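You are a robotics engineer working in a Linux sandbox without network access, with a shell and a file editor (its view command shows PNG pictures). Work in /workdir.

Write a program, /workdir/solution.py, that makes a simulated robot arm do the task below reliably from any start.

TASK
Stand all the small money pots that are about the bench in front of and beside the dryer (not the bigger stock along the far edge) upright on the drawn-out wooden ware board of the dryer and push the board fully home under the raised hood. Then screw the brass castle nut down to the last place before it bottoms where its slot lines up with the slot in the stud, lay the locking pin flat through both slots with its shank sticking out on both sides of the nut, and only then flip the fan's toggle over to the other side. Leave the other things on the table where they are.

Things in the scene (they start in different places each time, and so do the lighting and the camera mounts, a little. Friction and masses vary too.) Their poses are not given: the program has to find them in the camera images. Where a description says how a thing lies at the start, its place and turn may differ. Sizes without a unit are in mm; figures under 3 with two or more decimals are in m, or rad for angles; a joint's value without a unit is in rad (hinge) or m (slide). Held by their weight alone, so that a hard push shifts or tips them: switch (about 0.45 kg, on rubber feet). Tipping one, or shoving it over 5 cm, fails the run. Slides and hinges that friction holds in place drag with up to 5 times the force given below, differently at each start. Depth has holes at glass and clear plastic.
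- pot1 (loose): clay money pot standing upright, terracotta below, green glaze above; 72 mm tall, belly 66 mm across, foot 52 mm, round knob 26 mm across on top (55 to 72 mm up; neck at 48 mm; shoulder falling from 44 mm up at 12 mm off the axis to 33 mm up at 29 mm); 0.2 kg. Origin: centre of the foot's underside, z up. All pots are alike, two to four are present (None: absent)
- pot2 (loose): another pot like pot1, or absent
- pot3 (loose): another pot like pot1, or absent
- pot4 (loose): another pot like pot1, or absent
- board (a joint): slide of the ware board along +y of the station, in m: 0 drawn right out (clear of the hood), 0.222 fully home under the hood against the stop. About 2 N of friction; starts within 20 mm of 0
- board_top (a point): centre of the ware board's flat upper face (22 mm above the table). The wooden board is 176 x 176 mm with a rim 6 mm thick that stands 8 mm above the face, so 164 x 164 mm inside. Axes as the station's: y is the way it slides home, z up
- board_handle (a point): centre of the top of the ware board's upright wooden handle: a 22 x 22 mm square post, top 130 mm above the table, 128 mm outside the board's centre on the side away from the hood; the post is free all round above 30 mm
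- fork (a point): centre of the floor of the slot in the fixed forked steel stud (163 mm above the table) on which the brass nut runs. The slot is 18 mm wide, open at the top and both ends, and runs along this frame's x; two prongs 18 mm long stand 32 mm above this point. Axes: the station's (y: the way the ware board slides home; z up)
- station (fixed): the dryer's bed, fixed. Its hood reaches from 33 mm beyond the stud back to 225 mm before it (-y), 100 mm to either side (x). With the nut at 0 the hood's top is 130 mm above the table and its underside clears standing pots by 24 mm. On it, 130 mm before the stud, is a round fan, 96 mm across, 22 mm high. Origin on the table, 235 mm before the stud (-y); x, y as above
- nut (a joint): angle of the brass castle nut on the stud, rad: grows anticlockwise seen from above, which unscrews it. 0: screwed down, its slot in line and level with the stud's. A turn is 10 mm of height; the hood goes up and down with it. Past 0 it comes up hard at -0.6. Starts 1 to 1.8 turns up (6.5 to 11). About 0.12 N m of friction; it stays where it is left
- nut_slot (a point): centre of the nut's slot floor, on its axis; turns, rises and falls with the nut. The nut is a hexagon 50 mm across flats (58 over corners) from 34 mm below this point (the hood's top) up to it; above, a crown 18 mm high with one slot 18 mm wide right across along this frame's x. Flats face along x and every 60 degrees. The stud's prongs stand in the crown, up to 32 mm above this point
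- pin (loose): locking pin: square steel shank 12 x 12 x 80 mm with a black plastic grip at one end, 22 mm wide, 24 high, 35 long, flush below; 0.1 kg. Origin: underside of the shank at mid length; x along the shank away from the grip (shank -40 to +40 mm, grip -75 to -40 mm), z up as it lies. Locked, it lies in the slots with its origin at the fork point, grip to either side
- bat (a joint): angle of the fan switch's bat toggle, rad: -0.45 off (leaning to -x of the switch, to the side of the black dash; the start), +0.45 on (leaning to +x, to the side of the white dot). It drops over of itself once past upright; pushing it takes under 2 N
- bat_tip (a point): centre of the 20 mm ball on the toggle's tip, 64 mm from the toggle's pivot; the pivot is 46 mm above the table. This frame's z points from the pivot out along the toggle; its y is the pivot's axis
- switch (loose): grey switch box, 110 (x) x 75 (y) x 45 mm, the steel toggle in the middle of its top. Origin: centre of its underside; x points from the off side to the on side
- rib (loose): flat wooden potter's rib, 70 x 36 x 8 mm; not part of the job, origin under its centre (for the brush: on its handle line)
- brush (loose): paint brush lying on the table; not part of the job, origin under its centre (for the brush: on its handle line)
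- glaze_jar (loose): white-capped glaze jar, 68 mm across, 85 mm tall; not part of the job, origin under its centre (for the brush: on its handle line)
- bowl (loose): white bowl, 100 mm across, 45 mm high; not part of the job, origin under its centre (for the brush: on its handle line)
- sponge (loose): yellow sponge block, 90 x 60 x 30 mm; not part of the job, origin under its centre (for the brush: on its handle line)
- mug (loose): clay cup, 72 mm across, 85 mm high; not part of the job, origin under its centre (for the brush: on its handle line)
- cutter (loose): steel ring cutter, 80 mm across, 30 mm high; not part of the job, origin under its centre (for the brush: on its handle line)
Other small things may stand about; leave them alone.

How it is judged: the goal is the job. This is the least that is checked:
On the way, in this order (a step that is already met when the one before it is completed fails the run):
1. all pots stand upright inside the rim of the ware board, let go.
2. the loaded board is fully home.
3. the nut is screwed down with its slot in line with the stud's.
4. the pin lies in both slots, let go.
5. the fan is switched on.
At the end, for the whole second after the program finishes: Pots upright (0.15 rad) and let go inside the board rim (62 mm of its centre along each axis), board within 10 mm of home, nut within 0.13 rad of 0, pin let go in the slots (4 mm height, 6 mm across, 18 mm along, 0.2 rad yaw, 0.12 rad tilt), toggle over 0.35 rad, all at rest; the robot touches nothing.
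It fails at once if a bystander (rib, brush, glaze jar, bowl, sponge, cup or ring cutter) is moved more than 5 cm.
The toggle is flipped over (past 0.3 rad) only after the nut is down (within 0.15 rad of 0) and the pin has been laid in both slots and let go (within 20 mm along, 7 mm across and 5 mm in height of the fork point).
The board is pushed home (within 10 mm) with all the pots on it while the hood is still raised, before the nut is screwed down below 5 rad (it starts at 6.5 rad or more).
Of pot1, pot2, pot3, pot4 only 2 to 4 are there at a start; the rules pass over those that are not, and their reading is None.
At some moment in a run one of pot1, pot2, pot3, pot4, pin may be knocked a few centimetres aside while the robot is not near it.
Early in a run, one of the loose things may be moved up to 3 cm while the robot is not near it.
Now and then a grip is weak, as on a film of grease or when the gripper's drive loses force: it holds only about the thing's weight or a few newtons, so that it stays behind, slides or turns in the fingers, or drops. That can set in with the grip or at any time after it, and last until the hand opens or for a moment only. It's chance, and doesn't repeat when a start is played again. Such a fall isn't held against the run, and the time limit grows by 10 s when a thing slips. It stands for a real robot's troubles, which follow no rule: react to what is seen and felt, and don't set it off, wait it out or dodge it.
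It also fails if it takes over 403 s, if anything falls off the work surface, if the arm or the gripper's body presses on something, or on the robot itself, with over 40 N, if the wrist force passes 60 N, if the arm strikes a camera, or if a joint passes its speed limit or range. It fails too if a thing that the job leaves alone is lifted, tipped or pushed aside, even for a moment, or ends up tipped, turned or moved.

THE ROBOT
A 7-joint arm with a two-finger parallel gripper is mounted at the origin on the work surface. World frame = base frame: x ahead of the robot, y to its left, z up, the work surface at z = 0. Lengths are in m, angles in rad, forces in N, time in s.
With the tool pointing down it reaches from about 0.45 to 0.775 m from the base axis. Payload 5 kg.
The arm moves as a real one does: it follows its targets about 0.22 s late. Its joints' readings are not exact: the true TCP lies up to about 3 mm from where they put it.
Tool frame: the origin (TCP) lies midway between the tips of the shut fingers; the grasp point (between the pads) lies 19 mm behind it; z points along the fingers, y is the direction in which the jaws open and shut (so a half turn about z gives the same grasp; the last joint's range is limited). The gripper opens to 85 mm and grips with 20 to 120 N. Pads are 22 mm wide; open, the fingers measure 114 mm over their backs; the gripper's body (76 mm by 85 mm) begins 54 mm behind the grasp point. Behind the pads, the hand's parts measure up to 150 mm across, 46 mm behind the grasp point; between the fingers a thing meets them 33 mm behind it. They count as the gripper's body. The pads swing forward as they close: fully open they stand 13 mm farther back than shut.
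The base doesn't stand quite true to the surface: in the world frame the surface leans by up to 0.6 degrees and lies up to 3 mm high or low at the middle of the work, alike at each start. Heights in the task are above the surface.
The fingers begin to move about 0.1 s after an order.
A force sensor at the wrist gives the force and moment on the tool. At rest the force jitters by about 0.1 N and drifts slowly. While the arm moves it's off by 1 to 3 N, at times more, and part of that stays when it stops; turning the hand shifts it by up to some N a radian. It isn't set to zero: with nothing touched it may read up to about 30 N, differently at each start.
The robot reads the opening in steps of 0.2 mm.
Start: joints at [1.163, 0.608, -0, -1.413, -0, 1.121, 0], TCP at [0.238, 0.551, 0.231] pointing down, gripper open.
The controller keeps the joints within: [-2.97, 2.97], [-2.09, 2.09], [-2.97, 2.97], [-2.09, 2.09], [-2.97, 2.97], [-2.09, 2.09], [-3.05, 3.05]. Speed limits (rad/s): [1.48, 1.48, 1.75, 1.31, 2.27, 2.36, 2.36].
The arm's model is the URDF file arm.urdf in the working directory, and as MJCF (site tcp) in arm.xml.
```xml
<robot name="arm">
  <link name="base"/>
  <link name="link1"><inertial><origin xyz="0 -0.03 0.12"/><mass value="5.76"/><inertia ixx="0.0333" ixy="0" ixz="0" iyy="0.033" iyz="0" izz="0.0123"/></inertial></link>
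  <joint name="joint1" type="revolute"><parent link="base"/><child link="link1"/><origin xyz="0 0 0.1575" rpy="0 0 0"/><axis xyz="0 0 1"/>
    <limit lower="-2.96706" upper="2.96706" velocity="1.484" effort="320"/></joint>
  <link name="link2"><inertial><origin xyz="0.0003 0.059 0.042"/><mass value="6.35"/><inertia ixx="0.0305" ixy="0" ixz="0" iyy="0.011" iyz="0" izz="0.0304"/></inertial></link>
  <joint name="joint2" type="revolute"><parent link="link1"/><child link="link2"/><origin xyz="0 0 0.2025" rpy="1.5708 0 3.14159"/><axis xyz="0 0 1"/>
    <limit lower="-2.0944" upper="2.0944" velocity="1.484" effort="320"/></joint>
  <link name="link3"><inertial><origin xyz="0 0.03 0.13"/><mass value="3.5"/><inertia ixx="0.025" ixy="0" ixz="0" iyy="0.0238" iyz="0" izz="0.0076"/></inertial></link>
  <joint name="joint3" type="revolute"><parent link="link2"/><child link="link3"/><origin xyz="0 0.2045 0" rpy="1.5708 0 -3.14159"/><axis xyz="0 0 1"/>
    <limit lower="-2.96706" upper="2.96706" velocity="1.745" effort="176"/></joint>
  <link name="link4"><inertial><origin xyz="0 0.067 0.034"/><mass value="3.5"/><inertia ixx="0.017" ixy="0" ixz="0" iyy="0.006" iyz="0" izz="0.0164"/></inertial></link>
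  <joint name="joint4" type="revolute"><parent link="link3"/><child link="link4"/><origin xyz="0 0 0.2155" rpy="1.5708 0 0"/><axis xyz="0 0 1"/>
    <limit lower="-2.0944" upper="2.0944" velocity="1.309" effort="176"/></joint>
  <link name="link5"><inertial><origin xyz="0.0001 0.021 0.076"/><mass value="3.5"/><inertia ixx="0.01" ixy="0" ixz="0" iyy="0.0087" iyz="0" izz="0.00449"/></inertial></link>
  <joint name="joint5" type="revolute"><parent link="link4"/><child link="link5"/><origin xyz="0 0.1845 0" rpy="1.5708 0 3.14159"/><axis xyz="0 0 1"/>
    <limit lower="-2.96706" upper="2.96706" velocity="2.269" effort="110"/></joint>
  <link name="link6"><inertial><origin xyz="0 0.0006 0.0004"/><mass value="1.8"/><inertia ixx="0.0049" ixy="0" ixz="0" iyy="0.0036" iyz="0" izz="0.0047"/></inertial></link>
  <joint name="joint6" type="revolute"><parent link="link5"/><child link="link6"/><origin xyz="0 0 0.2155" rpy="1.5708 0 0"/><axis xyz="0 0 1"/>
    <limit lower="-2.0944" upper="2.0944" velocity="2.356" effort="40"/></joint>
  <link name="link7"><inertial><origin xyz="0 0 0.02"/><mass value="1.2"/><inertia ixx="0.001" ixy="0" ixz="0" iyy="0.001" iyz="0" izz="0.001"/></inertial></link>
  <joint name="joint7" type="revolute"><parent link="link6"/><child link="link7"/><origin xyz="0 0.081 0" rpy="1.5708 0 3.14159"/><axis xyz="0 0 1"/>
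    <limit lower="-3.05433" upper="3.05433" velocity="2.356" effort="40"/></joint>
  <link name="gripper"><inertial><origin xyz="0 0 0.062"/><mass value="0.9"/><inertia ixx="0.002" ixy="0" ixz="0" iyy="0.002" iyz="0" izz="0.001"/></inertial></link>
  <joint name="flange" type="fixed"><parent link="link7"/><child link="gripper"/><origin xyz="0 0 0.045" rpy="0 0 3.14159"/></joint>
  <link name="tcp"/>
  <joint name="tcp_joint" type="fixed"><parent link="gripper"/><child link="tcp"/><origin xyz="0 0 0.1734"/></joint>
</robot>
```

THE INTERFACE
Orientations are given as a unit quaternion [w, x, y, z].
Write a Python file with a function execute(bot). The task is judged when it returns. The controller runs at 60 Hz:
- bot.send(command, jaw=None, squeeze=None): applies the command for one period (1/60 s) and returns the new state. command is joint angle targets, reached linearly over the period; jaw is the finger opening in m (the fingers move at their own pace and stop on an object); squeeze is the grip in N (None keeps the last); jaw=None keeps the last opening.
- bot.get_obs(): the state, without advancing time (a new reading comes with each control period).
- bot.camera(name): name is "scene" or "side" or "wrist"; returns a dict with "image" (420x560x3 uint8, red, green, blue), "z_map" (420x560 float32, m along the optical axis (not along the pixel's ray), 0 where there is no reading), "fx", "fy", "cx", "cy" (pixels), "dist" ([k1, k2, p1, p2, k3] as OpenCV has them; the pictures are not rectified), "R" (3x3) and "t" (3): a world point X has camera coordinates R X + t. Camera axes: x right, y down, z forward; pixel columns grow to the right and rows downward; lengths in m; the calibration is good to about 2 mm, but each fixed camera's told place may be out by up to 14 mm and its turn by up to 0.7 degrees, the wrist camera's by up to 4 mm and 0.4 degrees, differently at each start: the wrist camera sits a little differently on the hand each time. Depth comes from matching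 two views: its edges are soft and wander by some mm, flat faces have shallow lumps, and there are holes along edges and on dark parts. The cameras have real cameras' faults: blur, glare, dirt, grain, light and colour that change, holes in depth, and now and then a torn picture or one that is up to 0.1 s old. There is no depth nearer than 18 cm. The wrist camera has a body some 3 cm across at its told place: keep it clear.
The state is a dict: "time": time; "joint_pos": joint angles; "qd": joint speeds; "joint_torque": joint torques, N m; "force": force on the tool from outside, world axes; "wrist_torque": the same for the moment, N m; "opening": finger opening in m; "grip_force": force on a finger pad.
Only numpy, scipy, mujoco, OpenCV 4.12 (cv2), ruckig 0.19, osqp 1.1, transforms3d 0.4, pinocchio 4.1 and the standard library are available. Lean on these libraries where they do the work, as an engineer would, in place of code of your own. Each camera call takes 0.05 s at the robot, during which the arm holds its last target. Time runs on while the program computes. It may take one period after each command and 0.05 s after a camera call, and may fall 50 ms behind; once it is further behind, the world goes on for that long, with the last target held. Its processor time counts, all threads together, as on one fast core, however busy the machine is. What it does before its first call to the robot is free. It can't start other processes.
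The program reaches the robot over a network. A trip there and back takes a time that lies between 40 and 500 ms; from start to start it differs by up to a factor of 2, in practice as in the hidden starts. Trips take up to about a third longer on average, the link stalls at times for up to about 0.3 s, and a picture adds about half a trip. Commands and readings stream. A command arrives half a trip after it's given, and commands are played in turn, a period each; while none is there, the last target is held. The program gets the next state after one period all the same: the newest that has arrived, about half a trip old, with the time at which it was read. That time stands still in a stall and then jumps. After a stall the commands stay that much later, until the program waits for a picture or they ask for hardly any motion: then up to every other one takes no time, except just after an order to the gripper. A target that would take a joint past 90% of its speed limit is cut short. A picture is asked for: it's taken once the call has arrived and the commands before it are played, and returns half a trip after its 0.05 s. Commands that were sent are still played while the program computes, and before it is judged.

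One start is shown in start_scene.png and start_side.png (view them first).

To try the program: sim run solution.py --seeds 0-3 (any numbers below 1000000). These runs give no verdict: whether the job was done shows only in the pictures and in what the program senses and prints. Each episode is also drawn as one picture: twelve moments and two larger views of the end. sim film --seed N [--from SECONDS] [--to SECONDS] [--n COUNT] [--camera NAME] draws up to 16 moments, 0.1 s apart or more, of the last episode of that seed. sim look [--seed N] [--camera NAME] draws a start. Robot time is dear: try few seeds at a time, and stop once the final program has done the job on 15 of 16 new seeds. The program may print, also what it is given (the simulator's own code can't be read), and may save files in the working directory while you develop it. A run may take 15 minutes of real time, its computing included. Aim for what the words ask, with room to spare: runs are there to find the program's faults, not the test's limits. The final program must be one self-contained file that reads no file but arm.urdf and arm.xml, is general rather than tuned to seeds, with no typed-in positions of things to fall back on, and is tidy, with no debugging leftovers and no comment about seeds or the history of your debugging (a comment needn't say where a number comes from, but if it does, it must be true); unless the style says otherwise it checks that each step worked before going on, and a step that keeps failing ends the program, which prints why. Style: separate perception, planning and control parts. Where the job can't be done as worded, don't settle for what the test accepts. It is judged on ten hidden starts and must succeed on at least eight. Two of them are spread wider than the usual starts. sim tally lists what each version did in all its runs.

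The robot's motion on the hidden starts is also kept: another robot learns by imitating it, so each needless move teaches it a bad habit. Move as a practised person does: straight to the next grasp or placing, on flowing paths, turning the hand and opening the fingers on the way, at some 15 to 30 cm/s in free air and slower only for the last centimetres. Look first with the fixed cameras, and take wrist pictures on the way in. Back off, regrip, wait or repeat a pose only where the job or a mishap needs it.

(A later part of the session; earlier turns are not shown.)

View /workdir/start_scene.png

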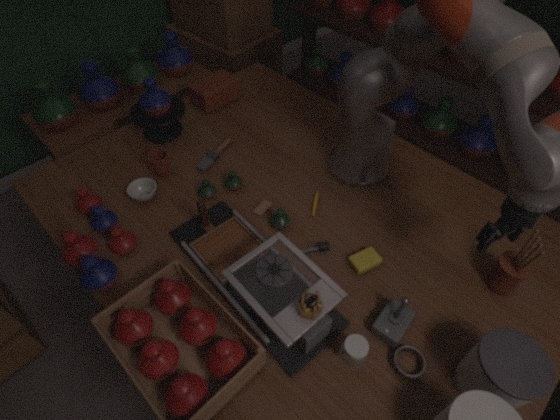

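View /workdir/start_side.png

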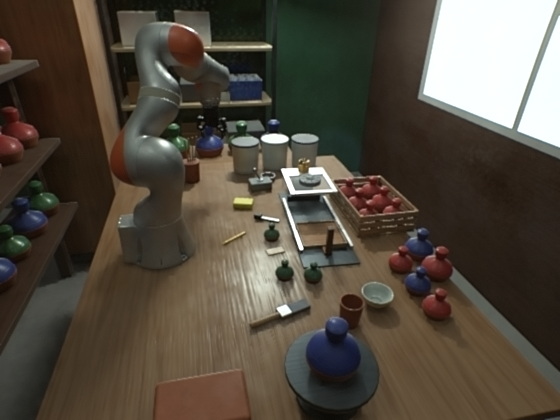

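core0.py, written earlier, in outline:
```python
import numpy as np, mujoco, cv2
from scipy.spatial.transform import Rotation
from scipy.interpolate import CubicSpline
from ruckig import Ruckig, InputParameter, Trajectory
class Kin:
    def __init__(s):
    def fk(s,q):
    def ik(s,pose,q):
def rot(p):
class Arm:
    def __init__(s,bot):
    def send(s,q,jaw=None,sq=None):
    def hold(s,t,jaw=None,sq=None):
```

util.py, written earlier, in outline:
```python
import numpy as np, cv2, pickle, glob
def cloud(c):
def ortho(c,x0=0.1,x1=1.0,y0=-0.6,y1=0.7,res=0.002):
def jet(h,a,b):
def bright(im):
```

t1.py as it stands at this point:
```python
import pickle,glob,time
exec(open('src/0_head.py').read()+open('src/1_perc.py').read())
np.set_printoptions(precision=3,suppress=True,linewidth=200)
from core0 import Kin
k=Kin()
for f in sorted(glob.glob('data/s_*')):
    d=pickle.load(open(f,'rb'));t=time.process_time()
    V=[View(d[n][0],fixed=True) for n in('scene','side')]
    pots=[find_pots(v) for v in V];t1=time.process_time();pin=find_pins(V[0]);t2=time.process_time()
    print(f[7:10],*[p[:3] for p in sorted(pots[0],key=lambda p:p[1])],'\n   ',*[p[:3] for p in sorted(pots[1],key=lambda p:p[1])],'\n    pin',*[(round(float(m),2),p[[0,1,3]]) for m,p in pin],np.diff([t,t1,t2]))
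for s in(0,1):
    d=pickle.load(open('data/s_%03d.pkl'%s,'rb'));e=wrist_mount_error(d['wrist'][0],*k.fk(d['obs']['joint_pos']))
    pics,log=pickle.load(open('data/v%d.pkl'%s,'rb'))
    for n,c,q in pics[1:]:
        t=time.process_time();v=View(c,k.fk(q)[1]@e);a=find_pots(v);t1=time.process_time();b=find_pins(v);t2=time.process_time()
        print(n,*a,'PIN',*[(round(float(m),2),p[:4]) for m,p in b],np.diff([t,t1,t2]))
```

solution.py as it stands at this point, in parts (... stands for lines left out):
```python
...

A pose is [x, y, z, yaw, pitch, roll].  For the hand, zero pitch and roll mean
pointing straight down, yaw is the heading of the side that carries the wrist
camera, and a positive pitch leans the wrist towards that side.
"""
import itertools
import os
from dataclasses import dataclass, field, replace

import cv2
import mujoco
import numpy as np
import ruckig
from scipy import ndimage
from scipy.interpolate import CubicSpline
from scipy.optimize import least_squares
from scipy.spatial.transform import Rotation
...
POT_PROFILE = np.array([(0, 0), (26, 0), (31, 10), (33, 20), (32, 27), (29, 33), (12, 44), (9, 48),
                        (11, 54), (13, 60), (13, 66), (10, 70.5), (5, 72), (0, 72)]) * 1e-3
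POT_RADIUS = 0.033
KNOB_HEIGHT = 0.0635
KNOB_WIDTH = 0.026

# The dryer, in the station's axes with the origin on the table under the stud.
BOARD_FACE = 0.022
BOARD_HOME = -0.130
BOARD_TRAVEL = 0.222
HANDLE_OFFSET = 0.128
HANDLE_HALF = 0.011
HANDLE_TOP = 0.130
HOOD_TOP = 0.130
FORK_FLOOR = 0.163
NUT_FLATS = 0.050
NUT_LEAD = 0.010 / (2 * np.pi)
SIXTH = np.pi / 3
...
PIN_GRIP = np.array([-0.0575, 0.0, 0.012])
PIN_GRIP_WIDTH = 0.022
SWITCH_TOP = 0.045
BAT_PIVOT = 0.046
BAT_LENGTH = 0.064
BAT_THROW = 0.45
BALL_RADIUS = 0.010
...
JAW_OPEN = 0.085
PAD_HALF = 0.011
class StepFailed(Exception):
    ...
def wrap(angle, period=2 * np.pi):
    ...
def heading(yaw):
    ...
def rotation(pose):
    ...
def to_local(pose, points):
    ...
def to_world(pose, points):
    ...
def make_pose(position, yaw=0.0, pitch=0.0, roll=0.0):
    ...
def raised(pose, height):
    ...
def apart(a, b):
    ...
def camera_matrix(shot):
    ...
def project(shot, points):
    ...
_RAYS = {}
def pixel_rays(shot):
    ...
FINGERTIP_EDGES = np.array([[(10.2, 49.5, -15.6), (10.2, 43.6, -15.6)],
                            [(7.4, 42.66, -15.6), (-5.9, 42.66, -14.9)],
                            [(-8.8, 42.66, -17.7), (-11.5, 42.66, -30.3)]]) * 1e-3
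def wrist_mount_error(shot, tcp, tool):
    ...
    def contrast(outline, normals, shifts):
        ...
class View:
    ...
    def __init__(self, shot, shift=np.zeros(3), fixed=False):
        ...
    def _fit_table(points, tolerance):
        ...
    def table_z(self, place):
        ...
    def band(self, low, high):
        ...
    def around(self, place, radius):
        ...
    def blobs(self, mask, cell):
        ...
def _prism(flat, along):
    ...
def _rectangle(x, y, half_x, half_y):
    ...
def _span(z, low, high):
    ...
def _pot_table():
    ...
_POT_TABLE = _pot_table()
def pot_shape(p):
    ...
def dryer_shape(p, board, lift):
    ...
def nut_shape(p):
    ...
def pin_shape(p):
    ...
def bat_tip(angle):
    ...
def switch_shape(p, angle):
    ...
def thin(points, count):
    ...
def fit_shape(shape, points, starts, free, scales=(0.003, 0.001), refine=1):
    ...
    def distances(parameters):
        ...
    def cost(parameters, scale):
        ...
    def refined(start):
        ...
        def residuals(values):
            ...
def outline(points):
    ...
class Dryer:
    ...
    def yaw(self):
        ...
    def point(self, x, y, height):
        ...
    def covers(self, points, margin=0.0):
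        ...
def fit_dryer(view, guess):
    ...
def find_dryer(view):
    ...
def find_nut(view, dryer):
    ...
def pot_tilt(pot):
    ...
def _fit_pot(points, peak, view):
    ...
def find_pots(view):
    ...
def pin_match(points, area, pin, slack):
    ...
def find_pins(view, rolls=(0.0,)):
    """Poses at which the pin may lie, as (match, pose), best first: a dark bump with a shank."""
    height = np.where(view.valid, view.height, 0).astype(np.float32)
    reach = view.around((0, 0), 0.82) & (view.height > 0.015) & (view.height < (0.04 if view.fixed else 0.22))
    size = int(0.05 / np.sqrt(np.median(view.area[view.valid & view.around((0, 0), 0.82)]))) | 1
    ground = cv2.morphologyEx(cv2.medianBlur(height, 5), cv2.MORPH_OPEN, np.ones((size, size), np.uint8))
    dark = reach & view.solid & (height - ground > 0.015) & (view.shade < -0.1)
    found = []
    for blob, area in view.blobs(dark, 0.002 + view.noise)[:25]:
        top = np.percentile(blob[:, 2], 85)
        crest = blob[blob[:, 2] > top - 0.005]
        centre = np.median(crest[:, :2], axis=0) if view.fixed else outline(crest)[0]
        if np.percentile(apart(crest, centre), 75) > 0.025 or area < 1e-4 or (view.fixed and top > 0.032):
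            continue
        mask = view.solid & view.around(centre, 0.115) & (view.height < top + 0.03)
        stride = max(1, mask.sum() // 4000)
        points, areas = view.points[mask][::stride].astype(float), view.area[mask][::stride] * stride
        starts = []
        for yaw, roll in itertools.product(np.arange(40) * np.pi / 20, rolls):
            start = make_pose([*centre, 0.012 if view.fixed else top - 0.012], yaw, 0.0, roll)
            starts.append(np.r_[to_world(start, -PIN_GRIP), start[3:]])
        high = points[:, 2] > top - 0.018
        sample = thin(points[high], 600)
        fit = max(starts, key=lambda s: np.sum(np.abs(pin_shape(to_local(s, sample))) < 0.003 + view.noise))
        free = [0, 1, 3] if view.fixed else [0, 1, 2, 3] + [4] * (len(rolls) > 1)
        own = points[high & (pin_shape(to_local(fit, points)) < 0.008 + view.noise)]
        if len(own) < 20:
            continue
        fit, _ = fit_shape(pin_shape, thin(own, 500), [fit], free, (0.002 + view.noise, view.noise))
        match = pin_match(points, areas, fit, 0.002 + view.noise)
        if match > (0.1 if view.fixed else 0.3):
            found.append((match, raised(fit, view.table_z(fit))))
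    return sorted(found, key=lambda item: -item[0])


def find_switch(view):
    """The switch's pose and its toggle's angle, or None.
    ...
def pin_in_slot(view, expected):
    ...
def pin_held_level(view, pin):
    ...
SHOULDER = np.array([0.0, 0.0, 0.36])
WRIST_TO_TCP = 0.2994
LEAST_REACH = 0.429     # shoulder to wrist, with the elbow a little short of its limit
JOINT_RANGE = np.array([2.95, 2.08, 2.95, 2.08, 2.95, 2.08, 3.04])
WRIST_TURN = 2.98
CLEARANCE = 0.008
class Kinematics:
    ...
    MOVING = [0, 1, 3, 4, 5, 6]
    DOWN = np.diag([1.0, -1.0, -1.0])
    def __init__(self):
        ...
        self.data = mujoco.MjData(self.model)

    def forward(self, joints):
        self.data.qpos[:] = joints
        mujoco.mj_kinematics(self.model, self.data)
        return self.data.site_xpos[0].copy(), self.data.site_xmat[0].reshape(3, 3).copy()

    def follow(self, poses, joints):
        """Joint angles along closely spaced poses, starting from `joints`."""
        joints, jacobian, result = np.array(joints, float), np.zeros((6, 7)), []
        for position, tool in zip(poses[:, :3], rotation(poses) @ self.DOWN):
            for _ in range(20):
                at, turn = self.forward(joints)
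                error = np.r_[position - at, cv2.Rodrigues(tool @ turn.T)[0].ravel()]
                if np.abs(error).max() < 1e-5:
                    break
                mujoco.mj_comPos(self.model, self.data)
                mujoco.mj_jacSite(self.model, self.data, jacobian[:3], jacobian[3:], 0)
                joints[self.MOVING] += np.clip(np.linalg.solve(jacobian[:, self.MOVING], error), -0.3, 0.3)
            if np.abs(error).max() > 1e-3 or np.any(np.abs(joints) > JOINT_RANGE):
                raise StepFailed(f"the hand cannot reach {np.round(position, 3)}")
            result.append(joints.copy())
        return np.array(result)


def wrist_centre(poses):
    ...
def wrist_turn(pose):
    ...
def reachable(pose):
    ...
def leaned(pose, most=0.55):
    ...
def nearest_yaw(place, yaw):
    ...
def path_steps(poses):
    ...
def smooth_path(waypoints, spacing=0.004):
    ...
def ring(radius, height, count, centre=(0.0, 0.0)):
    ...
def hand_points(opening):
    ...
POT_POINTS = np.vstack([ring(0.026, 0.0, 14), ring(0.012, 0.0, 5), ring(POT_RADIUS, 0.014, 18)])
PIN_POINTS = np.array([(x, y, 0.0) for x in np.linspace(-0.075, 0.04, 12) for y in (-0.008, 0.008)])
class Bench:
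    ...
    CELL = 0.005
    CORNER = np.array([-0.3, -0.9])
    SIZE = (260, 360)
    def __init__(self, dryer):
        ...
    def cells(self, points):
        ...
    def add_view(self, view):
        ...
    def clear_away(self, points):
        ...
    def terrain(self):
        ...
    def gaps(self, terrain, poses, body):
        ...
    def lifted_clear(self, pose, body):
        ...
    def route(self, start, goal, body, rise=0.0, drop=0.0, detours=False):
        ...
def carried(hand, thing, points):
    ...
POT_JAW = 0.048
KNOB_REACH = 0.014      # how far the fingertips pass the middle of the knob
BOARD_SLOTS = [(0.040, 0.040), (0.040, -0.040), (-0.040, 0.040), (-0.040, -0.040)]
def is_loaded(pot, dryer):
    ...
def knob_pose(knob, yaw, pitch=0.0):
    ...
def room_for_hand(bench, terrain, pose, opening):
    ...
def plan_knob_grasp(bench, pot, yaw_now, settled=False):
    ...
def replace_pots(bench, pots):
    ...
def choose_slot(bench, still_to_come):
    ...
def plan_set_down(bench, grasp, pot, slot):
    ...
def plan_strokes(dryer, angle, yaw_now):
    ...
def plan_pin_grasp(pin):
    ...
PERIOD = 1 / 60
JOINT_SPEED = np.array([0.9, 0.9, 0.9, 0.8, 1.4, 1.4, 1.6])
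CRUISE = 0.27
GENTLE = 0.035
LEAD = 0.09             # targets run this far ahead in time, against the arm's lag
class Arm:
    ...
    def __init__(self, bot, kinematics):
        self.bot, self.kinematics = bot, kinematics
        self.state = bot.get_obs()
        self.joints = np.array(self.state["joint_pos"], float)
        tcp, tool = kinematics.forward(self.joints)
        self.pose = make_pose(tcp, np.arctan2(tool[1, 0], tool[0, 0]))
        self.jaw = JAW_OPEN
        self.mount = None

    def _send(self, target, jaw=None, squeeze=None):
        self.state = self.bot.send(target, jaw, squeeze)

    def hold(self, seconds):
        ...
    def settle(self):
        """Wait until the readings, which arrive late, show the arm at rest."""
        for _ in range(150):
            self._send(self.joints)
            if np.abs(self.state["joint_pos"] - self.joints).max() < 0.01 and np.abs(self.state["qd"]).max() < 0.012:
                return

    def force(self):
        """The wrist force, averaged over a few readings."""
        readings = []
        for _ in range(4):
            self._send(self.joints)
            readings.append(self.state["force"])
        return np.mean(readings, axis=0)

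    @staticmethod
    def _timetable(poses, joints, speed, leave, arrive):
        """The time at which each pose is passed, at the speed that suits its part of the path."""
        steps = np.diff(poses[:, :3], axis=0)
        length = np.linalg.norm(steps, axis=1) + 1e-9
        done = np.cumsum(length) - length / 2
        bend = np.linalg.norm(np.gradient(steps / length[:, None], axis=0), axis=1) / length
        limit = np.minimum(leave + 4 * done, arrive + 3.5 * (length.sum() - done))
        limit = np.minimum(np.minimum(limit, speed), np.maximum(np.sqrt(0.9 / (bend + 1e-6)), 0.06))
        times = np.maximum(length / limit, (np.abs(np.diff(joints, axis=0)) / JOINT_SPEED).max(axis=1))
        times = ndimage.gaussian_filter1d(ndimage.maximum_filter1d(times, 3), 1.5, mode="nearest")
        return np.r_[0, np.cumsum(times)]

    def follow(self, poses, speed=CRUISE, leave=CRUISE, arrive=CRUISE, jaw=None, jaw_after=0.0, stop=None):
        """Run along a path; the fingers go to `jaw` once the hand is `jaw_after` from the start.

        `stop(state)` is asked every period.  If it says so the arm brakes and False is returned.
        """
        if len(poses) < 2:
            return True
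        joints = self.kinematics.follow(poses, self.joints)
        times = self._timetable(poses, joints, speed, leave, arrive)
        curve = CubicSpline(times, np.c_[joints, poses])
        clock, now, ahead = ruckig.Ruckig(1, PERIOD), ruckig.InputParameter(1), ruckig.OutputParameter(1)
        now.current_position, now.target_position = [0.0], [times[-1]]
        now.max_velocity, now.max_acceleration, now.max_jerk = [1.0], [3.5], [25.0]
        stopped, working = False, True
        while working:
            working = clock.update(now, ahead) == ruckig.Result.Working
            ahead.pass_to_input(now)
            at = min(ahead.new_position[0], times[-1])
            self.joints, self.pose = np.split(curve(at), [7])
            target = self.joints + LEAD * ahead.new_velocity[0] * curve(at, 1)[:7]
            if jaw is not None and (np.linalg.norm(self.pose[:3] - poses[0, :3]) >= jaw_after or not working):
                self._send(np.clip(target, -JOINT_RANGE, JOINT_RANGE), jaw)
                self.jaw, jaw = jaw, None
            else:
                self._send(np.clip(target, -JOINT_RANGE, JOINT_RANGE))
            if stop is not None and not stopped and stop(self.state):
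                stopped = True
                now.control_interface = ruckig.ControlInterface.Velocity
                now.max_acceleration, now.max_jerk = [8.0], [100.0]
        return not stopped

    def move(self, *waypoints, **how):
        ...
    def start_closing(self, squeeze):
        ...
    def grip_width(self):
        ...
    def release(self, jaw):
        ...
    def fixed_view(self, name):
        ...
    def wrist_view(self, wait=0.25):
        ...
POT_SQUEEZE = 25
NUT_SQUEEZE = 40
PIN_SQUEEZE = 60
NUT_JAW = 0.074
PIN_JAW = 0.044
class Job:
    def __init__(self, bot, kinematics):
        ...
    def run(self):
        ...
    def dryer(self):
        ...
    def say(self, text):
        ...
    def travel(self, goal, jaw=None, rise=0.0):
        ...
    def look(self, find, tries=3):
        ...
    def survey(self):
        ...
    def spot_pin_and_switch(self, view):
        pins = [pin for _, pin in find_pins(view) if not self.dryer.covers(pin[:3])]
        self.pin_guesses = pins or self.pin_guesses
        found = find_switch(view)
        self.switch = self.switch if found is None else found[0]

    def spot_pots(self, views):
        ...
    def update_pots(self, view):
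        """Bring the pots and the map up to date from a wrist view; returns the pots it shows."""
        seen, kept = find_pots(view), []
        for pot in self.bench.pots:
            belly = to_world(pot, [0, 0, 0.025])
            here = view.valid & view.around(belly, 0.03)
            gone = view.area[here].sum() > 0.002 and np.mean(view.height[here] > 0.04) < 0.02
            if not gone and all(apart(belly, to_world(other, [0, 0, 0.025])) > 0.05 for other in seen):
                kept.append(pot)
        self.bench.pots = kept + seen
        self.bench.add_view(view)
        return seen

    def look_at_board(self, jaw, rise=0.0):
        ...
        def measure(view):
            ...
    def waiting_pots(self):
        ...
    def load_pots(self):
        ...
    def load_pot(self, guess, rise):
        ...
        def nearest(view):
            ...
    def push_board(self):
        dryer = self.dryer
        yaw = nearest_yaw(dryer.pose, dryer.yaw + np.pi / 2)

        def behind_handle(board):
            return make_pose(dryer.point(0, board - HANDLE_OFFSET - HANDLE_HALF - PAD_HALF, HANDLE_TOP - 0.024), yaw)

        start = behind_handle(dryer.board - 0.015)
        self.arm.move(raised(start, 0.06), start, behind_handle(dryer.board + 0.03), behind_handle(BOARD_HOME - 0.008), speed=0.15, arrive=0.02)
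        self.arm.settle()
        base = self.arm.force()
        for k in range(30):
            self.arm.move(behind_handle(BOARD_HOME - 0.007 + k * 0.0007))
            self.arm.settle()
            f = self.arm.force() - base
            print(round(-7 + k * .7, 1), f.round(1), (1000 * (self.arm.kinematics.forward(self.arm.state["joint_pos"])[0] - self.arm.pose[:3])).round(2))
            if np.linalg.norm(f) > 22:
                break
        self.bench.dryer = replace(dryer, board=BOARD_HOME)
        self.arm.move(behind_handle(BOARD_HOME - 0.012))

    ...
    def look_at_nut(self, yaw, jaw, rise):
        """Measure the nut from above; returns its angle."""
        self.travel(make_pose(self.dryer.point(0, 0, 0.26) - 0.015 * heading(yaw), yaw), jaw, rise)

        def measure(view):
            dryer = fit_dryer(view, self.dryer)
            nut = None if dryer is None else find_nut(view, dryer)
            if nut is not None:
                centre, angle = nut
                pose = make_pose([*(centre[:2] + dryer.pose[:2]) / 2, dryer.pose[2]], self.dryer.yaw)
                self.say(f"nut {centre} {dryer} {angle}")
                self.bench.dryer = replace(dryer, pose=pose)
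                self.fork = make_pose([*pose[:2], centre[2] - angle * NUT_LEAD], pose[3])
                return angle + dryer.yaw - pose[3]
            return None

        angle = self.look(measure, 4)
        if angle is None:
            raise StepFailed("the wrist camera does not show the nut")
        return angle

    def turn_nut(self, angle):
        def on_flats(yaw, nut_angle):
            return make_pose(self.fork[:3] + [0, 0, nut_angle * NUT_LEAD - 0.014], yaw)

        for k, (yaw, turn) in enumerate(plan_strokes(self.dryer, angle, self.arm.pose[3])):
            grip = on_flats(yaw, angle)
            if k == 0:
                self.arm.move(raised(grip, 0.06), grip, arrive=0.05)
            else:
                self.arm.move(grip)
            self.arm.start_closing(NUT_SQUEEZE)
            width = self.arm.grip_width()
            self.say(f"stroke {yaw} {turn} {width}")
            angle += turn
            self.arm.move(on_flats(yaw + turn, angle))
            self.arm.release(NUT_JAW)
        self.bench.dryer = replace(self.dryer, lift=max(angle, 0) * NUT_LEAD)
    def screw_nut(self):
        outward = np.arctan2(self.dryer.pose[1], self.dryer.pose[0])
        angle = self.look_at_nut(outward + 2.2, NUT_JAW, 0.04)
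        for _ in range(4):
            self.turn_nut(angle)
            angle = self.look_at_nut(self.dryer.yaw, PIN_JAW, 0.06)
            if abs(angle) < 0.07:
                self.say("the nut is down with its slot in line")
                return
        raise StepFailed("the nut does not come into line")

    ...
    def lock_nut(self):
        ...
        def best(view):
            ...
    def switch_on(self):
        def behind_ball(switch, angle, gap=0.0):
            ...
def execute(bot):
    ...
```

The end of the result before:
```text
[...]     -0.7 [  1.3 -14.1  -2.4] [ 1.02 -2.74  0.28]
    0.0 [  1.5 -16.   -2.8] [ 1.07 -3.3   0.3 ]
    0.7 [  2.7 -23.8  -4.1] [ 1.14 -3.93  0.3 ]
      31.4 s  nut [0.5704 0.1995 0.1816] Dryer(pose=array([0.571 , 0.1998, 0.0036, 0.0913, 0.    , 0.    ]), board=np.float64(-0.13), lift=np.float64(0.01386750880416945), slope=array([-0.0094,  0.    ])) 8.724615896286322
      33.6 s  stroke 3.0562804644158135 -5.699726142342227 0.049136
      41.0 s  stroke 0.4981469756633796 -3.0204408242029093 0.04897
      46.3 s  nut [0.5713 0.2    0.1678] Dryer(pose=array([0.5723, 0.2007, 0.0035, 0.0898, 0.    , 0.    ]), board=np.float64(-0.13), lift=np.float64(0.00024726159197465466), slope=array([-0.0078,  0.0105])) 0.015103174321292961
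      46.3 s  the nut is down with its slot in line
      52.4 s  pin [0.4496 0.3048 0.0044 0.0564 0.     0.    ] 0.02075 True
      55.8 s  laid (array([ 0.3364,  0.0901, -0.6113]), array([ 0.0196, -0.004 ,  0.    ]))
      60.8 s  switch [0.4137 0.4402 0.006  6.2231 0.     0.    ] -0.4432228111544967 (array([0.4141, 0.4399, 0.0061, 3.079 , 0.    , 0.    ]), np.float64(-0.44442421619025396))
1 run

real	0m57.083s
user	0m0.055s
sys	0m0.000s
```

```bash
cd /workdir; cat > plot.py <<'E'
import sys,pickle,numpy as np,cv2
from core0 import Kin
k=Kin()
pics,log=pickle.load(open('data/run%s.pkl'%sys.argv[1],'rb'))
t=np.array([l[2]['time'] for l in log]);t0,t1=(float(sys.argv[2]),float(sys.argv[3])) if len(sys.argv)>3 else(0,t[-1])
F=np.array([l[2]['force'] for l in log]);F-=F[0];M=np.array([l[2]['wrist_torque'] for l in log]);M-=M[0]
P=np.array([k.fk(l[2]['joint_pos'])[0] for l in log]);Q=np.array([l[2]['joint_pos'] for l in log])
u,i=np.unique(t,return_index=True);V=np.interp(t,u,np.linalg.norm(np.gradient(P[i],u,axis=0),axis=1))
rows=[('force',F),('torque',M),('open mm/grip',np.array([[l[2]['opening']*1000,l[2]['grip_force']] for l in log])),('xyz',P),('speed, q7/10',np.c_[V,Q[:,6]/10])]
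W,H=1800,230;im=np.full((H*len(rows),W,3),255,np.uint8);m=(t>=t0)&(t<=t1);X=lambda t:(t-t0)/(t1-t0)*(W-60)+55
for r,(n,Y) in enumerate(rows):
    lo,hi=Y[m].min(),Y[m].max();y=lambda v:(r+1)*H-12-(v-lo)/(hi-lo+1e-9)*(H-24)
    for v in np.linspace(lo,hi,5): cv2.line(im,(55,int(y(v))),(W,int(y(v))),(225,)*3);cv2.putText(im,'%.3g'%v,(0,int(y(v))+4),0,.4,(0,0,0))
    for tt in np.arange(np.ceil(t0),t1,max(1,int((t1-t0)/30))): cv2.line(im,(int(X(tt)),r*H),(int(X(tt)),r*H+H),(235,)*3);cv2.putText(im,'%d'%tt,(int(X(tt)),r*H+H-1),0,.35,(0,0,0))
    for c,col in zip(Y.T,[(0,0,255),(0,160,0),(255,0,0)]): cv2.polylines(im,[np.c_[X(t[m]),y(c[m])].astype(np.int32)],False,col)
    cv2.putText(im,n,(70,r*H+25),0,.5,(0,0,0))
for p in pics: cv2.circle(im,(int(X(p[3]['time'])),5),4,(0,0,0),-1)
cv2.imwrite('o.png',im)
E
cat > pics.py <<'E'
import sys,pickle
from util import *
pics,log=pickle.load(open('data/run%s.pkl'%sys.argv[1],'rb'))
sel=[int(a) for a in sys.argv[2:] if a!='d'] or [i for i,p in enumerate(pics) if p[0]=='wrist'][1:]
ims=[]
for i in sel:
    n,c,_,o=pics[i];im=np.ascontiguousarray(c['image'][...,::-1]);cv2.putText(im,'%d %s %.1f'%(i,n,o['time']),(3,20),0,.7,(255,0,255),2);ims.append(im)
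    if 'd' in sys.argv:
        P,ok=cloud(c);ims.append(jet(np.where(ok,P[...,2],-1),-.01,.22))
while len(ims)%4: ims.append(ims[0]*0)
im=np.vstack([np.hstack(ims[i:i+4]) for i in range(0,len(ims),4)]);cv2.imwrite('o2.png',cv2.resize(im,None,fx=.75,fy=.75,interpolation=cv2.INTER_AREA))
E
python3 plot.py 0; python3 pics.py 0; grep picture last.log
```

View /workdir/o.png

View /workdir/o2.png

```text
seed 0 drawn, picture: /workdir/pics/film_21_0.png
```

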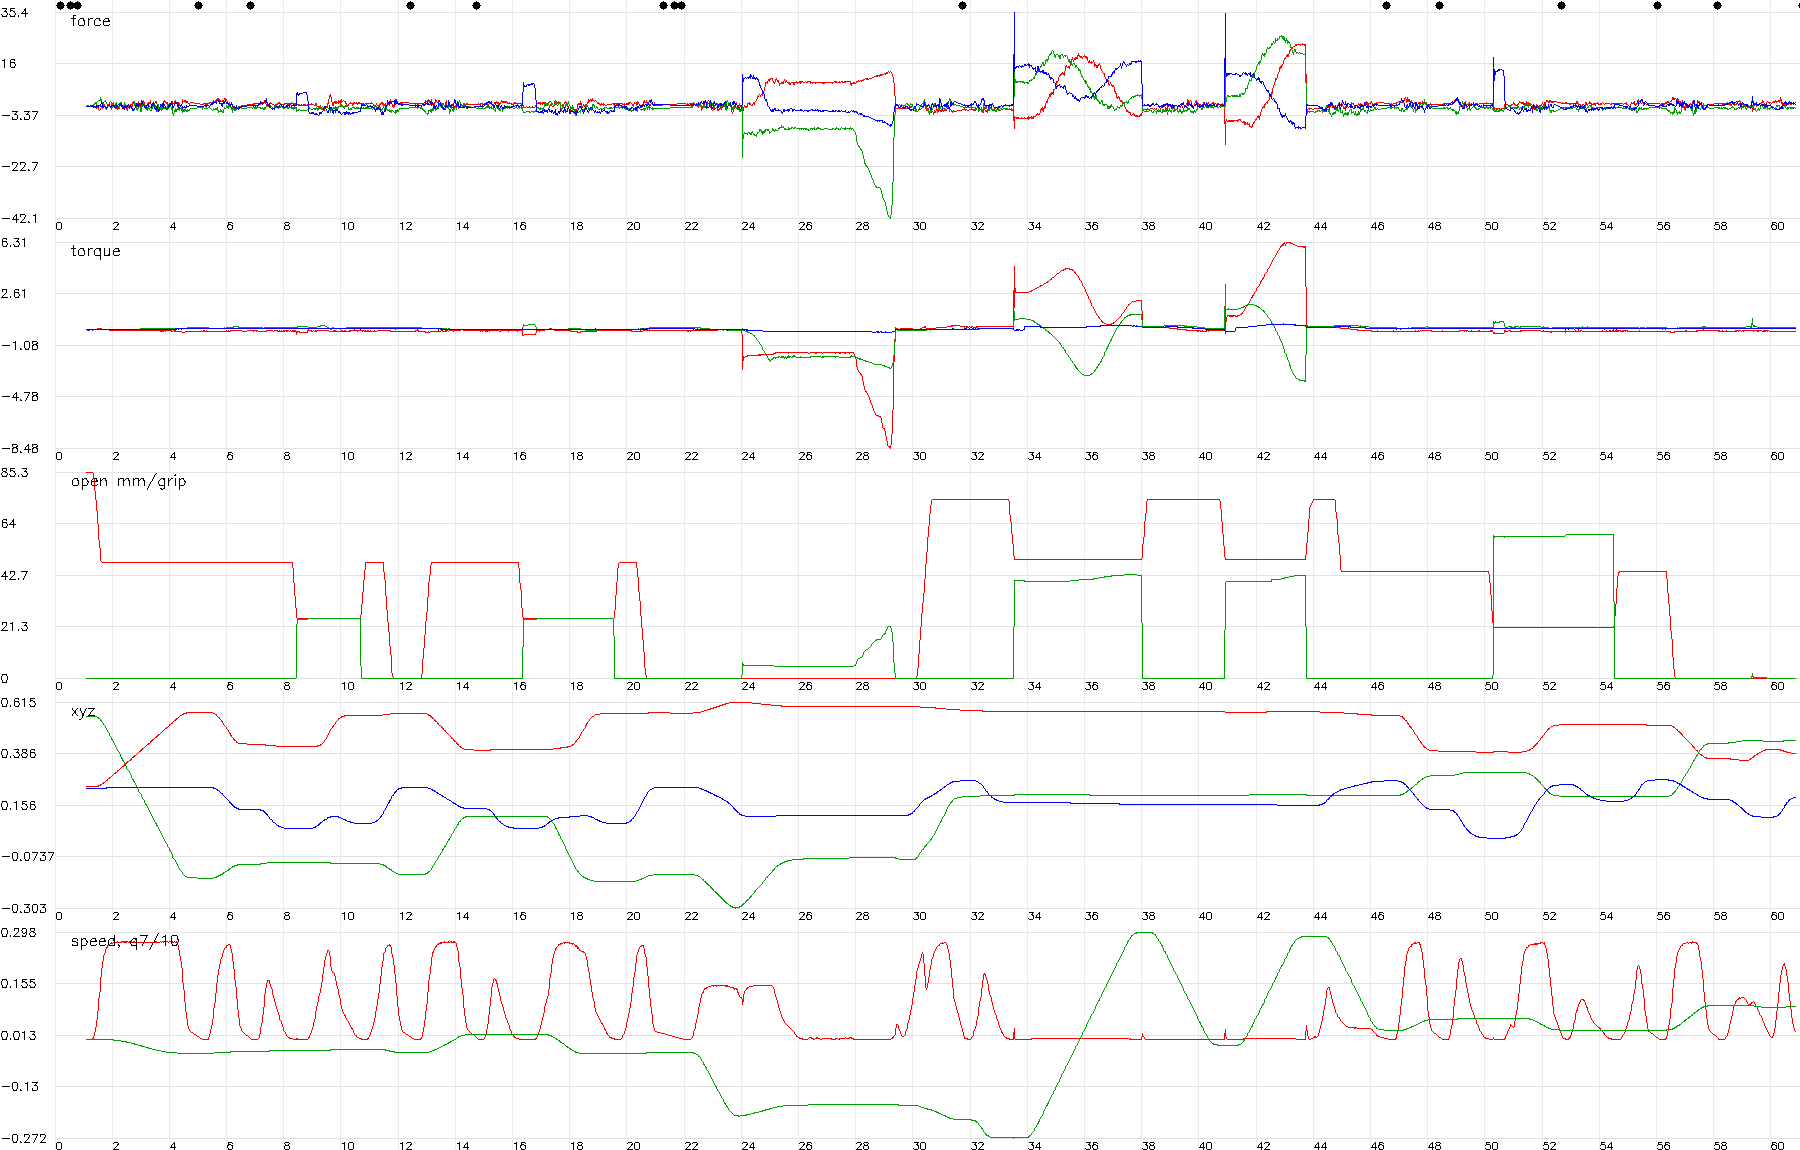

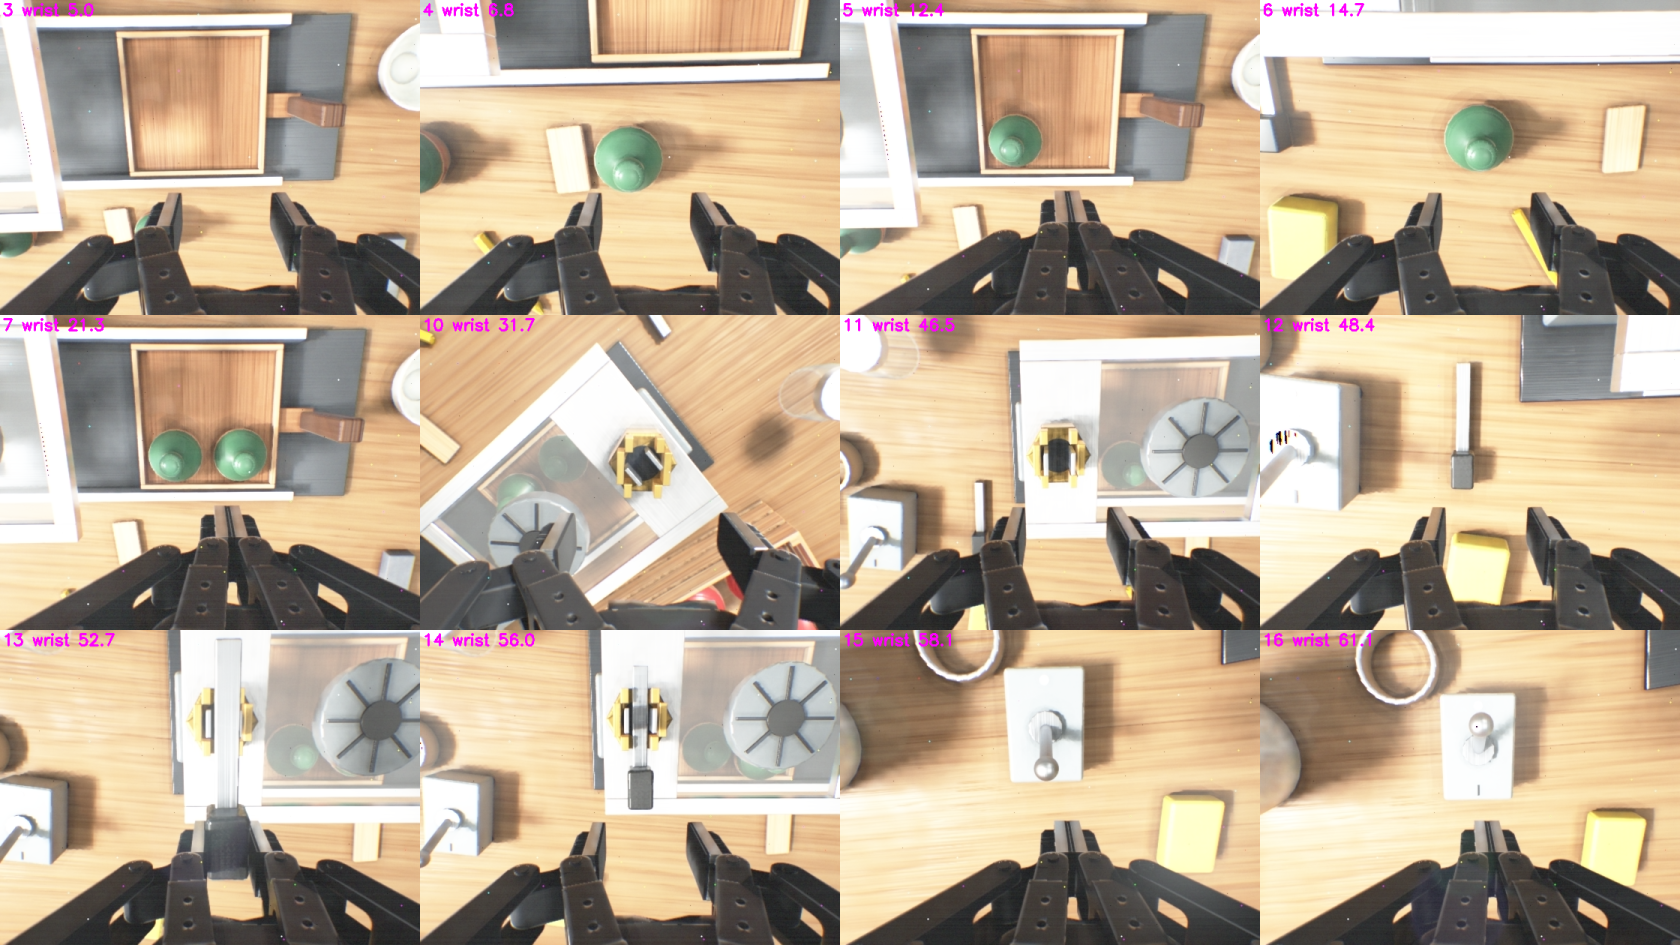

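```bash
cd /workdir; cat > rp.py <<'E'
import pickle,glob,time,sys
exec(open('solution.py').read())
np.set_printoptions(precision=4,suppress=True,linewidth=200)
K=Kinematics()
def load(s):
    pics,log=pickle.load(open('data/run%s.pkl'%s,'rb'))
    w=[p for p in pics if p[0]=='wrist'][0];e=wrist_mount_error(w[1],*K.forward(w[3]['joint_pos']))
    def view(i):
        n,c,k,o=pics[i]
        if n!='wrist': return View(c,fixed=True)
        return View(c,K.forward(log[k-1][0] if k else o['joint_pos'])[1]@e)
    return pics,log,view,e
E
cat > t3.py <<'E'
from rp import *
pics,log,view,e=load(0)
for i in(0,1,3,4,5,6,7):
    v=view(i);print(i,*find_pots(v));here=v.valid&v.around([.412,.094],.03);print('   ',v.area[here].sum(),np.mean(v.height[here]>.04))
t=np.array([l[2]['time'] for l in log])
for a,b in((33.8,37.8),(41.2,43.6)):
    L=[l for l in log if a<l[2]['time']<b];P=[K.forward(l[2]['joint_pos']) for l in L]
    A=np.vstack([np.c_[np.eye(2),R[:2,:2]] for p,R in P]);B=np.hstack([p[:2] for p,R in P]);x=np.linalg.lstsq(A,B,rcond=None)[0];print(x*1000,(A@x-B).std()*1000,K.forward(L[0][0])[0])
    for l,(p,R) in list(zip(L,P))[::20]: print((p-K.forward(L[0][0])[0])*1000,l[2]['force']-log[0][2]['force'],l[2]['wrist_torque'][2]-log[0][2]['wrist_torque'][2])
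E
python3 t3.py 2>&1 | grep -v Warn
```

```text
0 [ 0.426  -0.1075 -0.005   0.      0.      0.    ] [ 0.4122  0.0939 -0.0039  0.      0.      0.    ] [0.4374 0.429  0.0082 0.     0.     0.    ]
    0.000941156 0.6464646464646465
1 [ 0.4236 -0.1076 -0.0024  0.      0.      0.    ] [ 0.4076  0.1022 -0.0044  0.      0.      0.    ]
    0.0026861755 0.25170068027210885
3
    5.4256063e-05 0.5555555555555556
4 [ 0.4185 -0.0984  0.0007  0.      0.      0.    ]
    0.0024466407 0.0
5 [ 0.555  -0.1055  0.0228  0.      0.      0.    ] [0.4014 0.1069 0.0048 0.     0.     0.    ]
    0.0012111507 0.6327212020033389
6 [0.4042 0.1064 0.0024 0.     0.     0.    ]
    0.0024477034 0.41377469300587294
7 [ 0.5551 -0.1056  0.0227  0.      0.      0.    ] [ 0.5631 -0.1845  0.0216  0.      0.      0.    ]
    0.00033558163 0.007434944237918215
[571.5049 200.6587   0.7155  -0.0218] 0.04989224092516229 [0.5707 0.1997 0.1675]
[0.1921 1.0453 0.7911] [-4.5579  9.0089 14.99  ] -0.016004191645449653
[0.2033 1.1194 0.6213] [-3.7708  9.878  15.1177] 0.2434631490297141
[ 0.3016  1.379  -0.0922] [-1.4291 14.9923 13.1664] 0.2126611614414165
[ 0.5303  1.6081 -0.933 ] [ 4.2352 19.6968 10.7319] 0.1723364888755827
[ 0.8536  1.7129 -1.7534] [11.4897 17.8748  7.3334] 0.15708560903905455
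[ 1.2197  1.6318 -2.5553] [14.1766 17.3438  5.0258] 0.1676775445114715
[ 1.5311  1.3321 -3.4183] [18.9898 13.5488  1.8464] 0.18517589469988338
[ 1.6163  0.8967 -4.2597] [16.4819  7.5074  3.1256] 0.21893252147046943
[ 1.4274  0.4824 -5.1646] [15.5779  2.1584  5.9534] 0.2726099429567539
[ 1.0571  0.2706 -6.0376] [ 9.7585 -0.8962  9.8599] 0.30959592357410504
[ 0.6549  0.3002 -6.9001] [ 2.9194 -0.2312 14.1556] 0.3350627065939232
[ 0.3361  0.5267 -7.7376] [-1.9331  1.3727 14.9791] 0.3185977344495174
[571.4612 200.7721  -1.1556   0.1221] 0.024910609611510152 [0.5707 0.1997 0.1584]
[-0.1986  0.4613  0.4957] [-5.6359  3.646  11.9764] -0.10520914863013724
[-0.2469  0.5674  0.3332] [-6.2944  4.5047 12.6943] 0.17459135847677731
[-0.3398  1.0971 -0.4111] [-7.4076 11.6265 12.0147] 0.24661032566968932
[-0.1903  1.6652 -1.2214] [-0.6713 19.6243  9.2109] 0.3252666363012268
[ 0.1904  2.0886 -2.0393] [ 5.0724 23.4397  2.8129] 0.396284652302852
[ 0.7461  2.2858 -2.8554] [14.6126 25.9996 -3.1391] 0.4191409829614996
[ 1.388   2.1344 -3.6281] [21.1929 22.1459 -5.4569] 0.3859728731859235
[ 1.7052  1.9021 -4.0708] [22.914  19.8579 -8.6073] 0.31997863947567795
```

```bash
cd /workdir; python3 - <<'E'
def sub(f,a,b,n=1):
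    s=open(f).read(); assert s.count(a)>=1,(f,a); open(f,'w').write(s.replace(a,b))
sub('src/0_head.py','BOARD_HOME = -0.130','BOARD_HOME = -0.133')
sub('src/2_plan.py','''    def follow(self, poses, joints):''','''    def shifter(self, joints):
        """The matrix that turns a small shift of the hand into changes of the joint angles."""
        self.forward(joints)
        matrix = np.zeros((7, 3))
        matrix[self.MOVING] = np.linalg.inv(self._jacobian())[:, :3]
        return matrix

    def _jacobian(self):
        jacobian = np.zeros((6, 7))
        mujoco.mj_comPos(self.model, self.data)
        mujoco.mj_jacSite(self.model, self.data, jacobian[:3], jacobian[3:], 0)
        return jacobian[:, self.MOVING]

    def follow(self, poses, joints):''')
sub('src/2_plan.py','''joints, jacobian, result = np.array(joints, float), np.zeros((6, 7)), []''','joints, result = np.array(joints, float), []')
sub('src/2_plan.py','''                mujoco.mj_comPos(self.model, self.data)
                mujoco.mj_jacSite(self.model, self.data, jacobian[:3], jacobian[3:], 0)
                joints[self.MOVING] += np.clip(np.linalg.solve(jacobian[:, self.MOVING], error), -0.3, 0.3)''','''                joints[self.MOVING] += np.clip(np.linalg.solve(self._jacobian(), error), -0.3, 0.3)''')
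sub('src/3_ctrl.py','''jaw_after=0.0, stop=None):''','''jaw_after=0.0, stop=None,
               steer=None):''')
sub('src/3_ctrl.py','''False is returned.
''','''False is returned.
        `steer(state, pose)` gives a small shift that is added to the path.
''')
sub('src/3_ctrl.py','''        stopped, working = False, True
''','''        shifter = self.kinematics.shifter(self.joints)
        stopped, working = False, True
''')
sub('src/3_ctrl.py','''            target = self.joints +''','''            if steer is not None:
                shift = steer(self.state, self.pose)
                self.joints, self.pose = self.joints + shifter @ shift, self.pose + np.r_[shift, 0, 0, 0]
            target = self.joints +''')
sub('src/3_ctrl.py','''    def force(self):
        """The wrist force, averaged over a few readings."""
        readings = []
        for _ in range(4):
            self._send(self.joints)
            readings.append(self.state["force"])
        return np.mean(readings, axis=0)
''','''    def force(self):
        """The wrist force, averaged over the latest readings."""
        return np.mean(self.forces, axis=0)

    def force_change(self, limit):
        """A stop condition: the wrist force differs from what it is now by more than `limit`."""
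        before = self.force()
        return lambda state: np.linalg.norm(state["force"] - before) > limit

    def tcp(self):
        """Where the latest reading puts the fingertips."""
        return self.kinematics.forward(self.state["joint_pos"])[0]
''')
sub('src/3_ctrl.py','''        self.state = self.bot.send(target, jaw, squeeze)
''','''        self.state = self.bot.send(target, jaw, squeeze)
        self.forces.append(self.state["force"])
''')
sub('src/3_ctrl.py','''        self.mount = None
''','''        self.mount = None
        self.forces = deque([self.state["force"]], maxlen=8)
''')
sub('src/0_head.py','from dataclasses','from collections import deque\nfrom dataclasses')
open('src/3_ctrl.py','a').write('''class AxisFollower:
    """Keeps the hand free of side load while it turns a gripped nut.

    The nut is stiffer than the arm, so the joint readings show where it makes the hand go: round a
    small circle about its true axis.  That circle is fitted as the turn goes on and steered along.
    """

    def __init__(self, kinematics, grip):
        self.kinematics, self.grip = kinematics, grip
        self.weight = np.diag([1.0, 1.0, 1.0, 30.0]) * 0.05
        self.sum = np.zeros(4)
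        self.shift = np.zeros(3)

    @staticmethod
    def _design(yaw):
        c, s = np.cos(yaw), np.sin(yaw)
        return np.array([[1, 0, c, -s], [0, 1, s, c]])

    @property
    def circle(self):
        """The axis's offset from the grip, then the hand's offset from the axis in its own frame."""
        return np.linalg.solve(self.weight, self.sum)

    def __call__(self, state, pose):
        tcp, tool = self.kinematics.forward(state["joint_pos"])
        design = self._design(np.arctan2(tool[1, 0], tool[0, 0]))
        self.weight += design.T @ design
        self.sum += design.T @ (tcp - self.grip[:3])[:2]
        self.shift[:2] += 0.1 * (np.clip(self._design(pose[3]) @ self.circle, -0.007, 0.007) - self.shift[:2])
        return self.shift


''')
s=open('src/4_job.py').read()
s=s.replace('''            here = view.valid & view.around(belly, 0.03)
            gone = view.area[here].sum() > 0.002 and np.mean(view.height[here] > 0.04) < 0.02
''','''            here = view.solid & view.around(belly, 0.035)
            gone = view.area[here].sum() > 0.003 and np.ptp(np.percentile(view.height[here], [2, 98])) < 0.012
''')
a=s.index("        start = behind_handle(dryer.board - 0.015)");b=s.index("    # --- Nut\n")
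s=s[:a]+'''        arm, along = self.arm, heading(dryer.yaw + np.pi / 2)
        start = behind_handle(dryer.board - 0.008)
        arm.move(raised(behind_handle(dryer.board - 0.02), 0.06), start, arrive=0.06)
        pushed = arm.move(behind_handle(BOARD_HOME - 0.002), speed=0.16, leave=0.03, arrive=0.02, stop=arm.force_change(32))
        drag = arm.force() @ along
        if pushed:
            arm.move(behind_handle(BOARD_HOME + 0.008), speed=0.0025, stop=lambda _: arm.force() @ along < drag - 6)
        short = (behind_handle(BOARD_HOME)[:3] - arm.tcp()) @ along
        self.bench.dryer = replace(dryer, board=BOARD_HOME - max(short, 0))
        self.say(f"board {short} {drag} {arm.force() @ along}")

'''+s[b:]
s=s.replace('''            self.arm.move(on_flats(yaw + turn, angle))
            self.arm.release(NUT_JAW)
''','''            follower = AxisFollower(self.arm.kinematics, grip)
            self.arm.move(on_flats(yaw + turn, angle), steer=follower)
            self.arm.release(NUT_JAW)
            self.say(f"circle {follower.circle * 1000} axis {self.fork[:2] + follower.circle[:2]}")
            self.fork[:2] += follower.circle[:2]
''')
s=s.replace('''        self.travel(make_pose(self.dryer.point(0, 0, 0.26) - 0.015 * heading(yaw), yaw), jaw, rise)
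''','''        self.travel(make_pose(self.dryer.point(0, 0, 0.26) - 0.015 * heading(yaw), yaw), jaw, rise)
''')
s=s.replace('''        angle = self.look_at_nut(outward''','''        self.arm.move(self.arm.pose - np.r_[0.006 * heading(self.dryer.yaw + np.pi / 2), 0, 0, 0])
        angle = self.look_at_nut(outward''')
s=s.replace('''        self.pin_guesses = pins or''','''        self.pin_guesses = pins or''')
open('src/4_job.py','w').write(s)
E
cat > t1.py <<'E'
from rp import *
for f in sorted(glob.glob('data/s_*')):
    d=pickle.load(open(f,'rb'));v=View(d['scene'][0],fixed=True);dr=find_dryer(v)
    print(f,*[(round(float(m),2),p[[0,1,3]].round(2)) for m,p in find_pins(v) if not dr.covers(p[:3],.01)])
E
python3 - <<'E'
def sub(f,a,b,n=1):
    s=open(f).read(); assert s.count(a)>=1,(f,a); open(f,'w').write(s.replace(a,b))
sub('/workdir/src/1_perc.py','''        match = pin_match(points, areas, fit, 0.002 + view.noise)
''','''        match = pin_match(points, areas, fit, 0.002 + view.noise)
        if view.fixed:
            # Too coarse to rule out the end of something longer or wider, so ask for bare table round it.
            around = view.valid & view.around(centre, 0.13)
            gap = pin_shape(to_local(fit, view.points[around] * [1, 1, 0] + [0, 0, 0.006]))
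            ring = (gap > 0.010) & (gap < 0.03)
            match -= 3 * np.mean((view.height[around][ring] > 0.007) & (view.greenness[around][ring] > 0.08))
''')
E
cat src/[0-4]_*.py > solution.py; python3 t1.py
```

```text
data/s_000.pkl (1.0, array([0.45, 0.29, 0.07]))
data/s_001.pkl (0.29, array([ 0.44, -0.41,  0.5 ])) (0.15, array([0.41, 0.24, 5.93]))
data/s_002.pkl (0.83, array([0.41, 0.23, 0.15]))
data/s_003.pkl (0.95, array([0.4 , 0.19, 5.68]))
data/s_004.pkl (0.97, array([0.35, 0.27, 0.2 ])) (0.51, array([ 0.35, -0.53,  0.3 ]))
data/s_005.pkl (1.06, array([0.42, 0.14, 5.67]))
data/s_006.pkl (0.76, array([0.35, 0.31, 0.31]))
data/s_007.pkl (0.96, array([0.41, 0.18, 5.94]))
data/s_008.pkl (0.95, array([0.43, 0.2 , 6.04]))
data/s_009.pkl (0.64, array([0.43, 0.18, 0.3 ])) (0.34, array([ 0.44, -0.42,  0.15]))
data/s_010.pkl (1.13, array([0.42, 0.14, 5.9 ]))
data/s_011.pkl (0.95, array([0.44, 0.15, 0.02]))
data/s_012.pkl (0.75, array([0.43, 0.18, 0.45]))
data/s_013.pkl (0.81, array([0.45, 0.11, 6.  ]))
data/s_014.pkl (0.74, array([0.44, 0.17, 0.07]))
data/s_015.pkl (0.24, array([0.41, 0.14, 0.34]))
```

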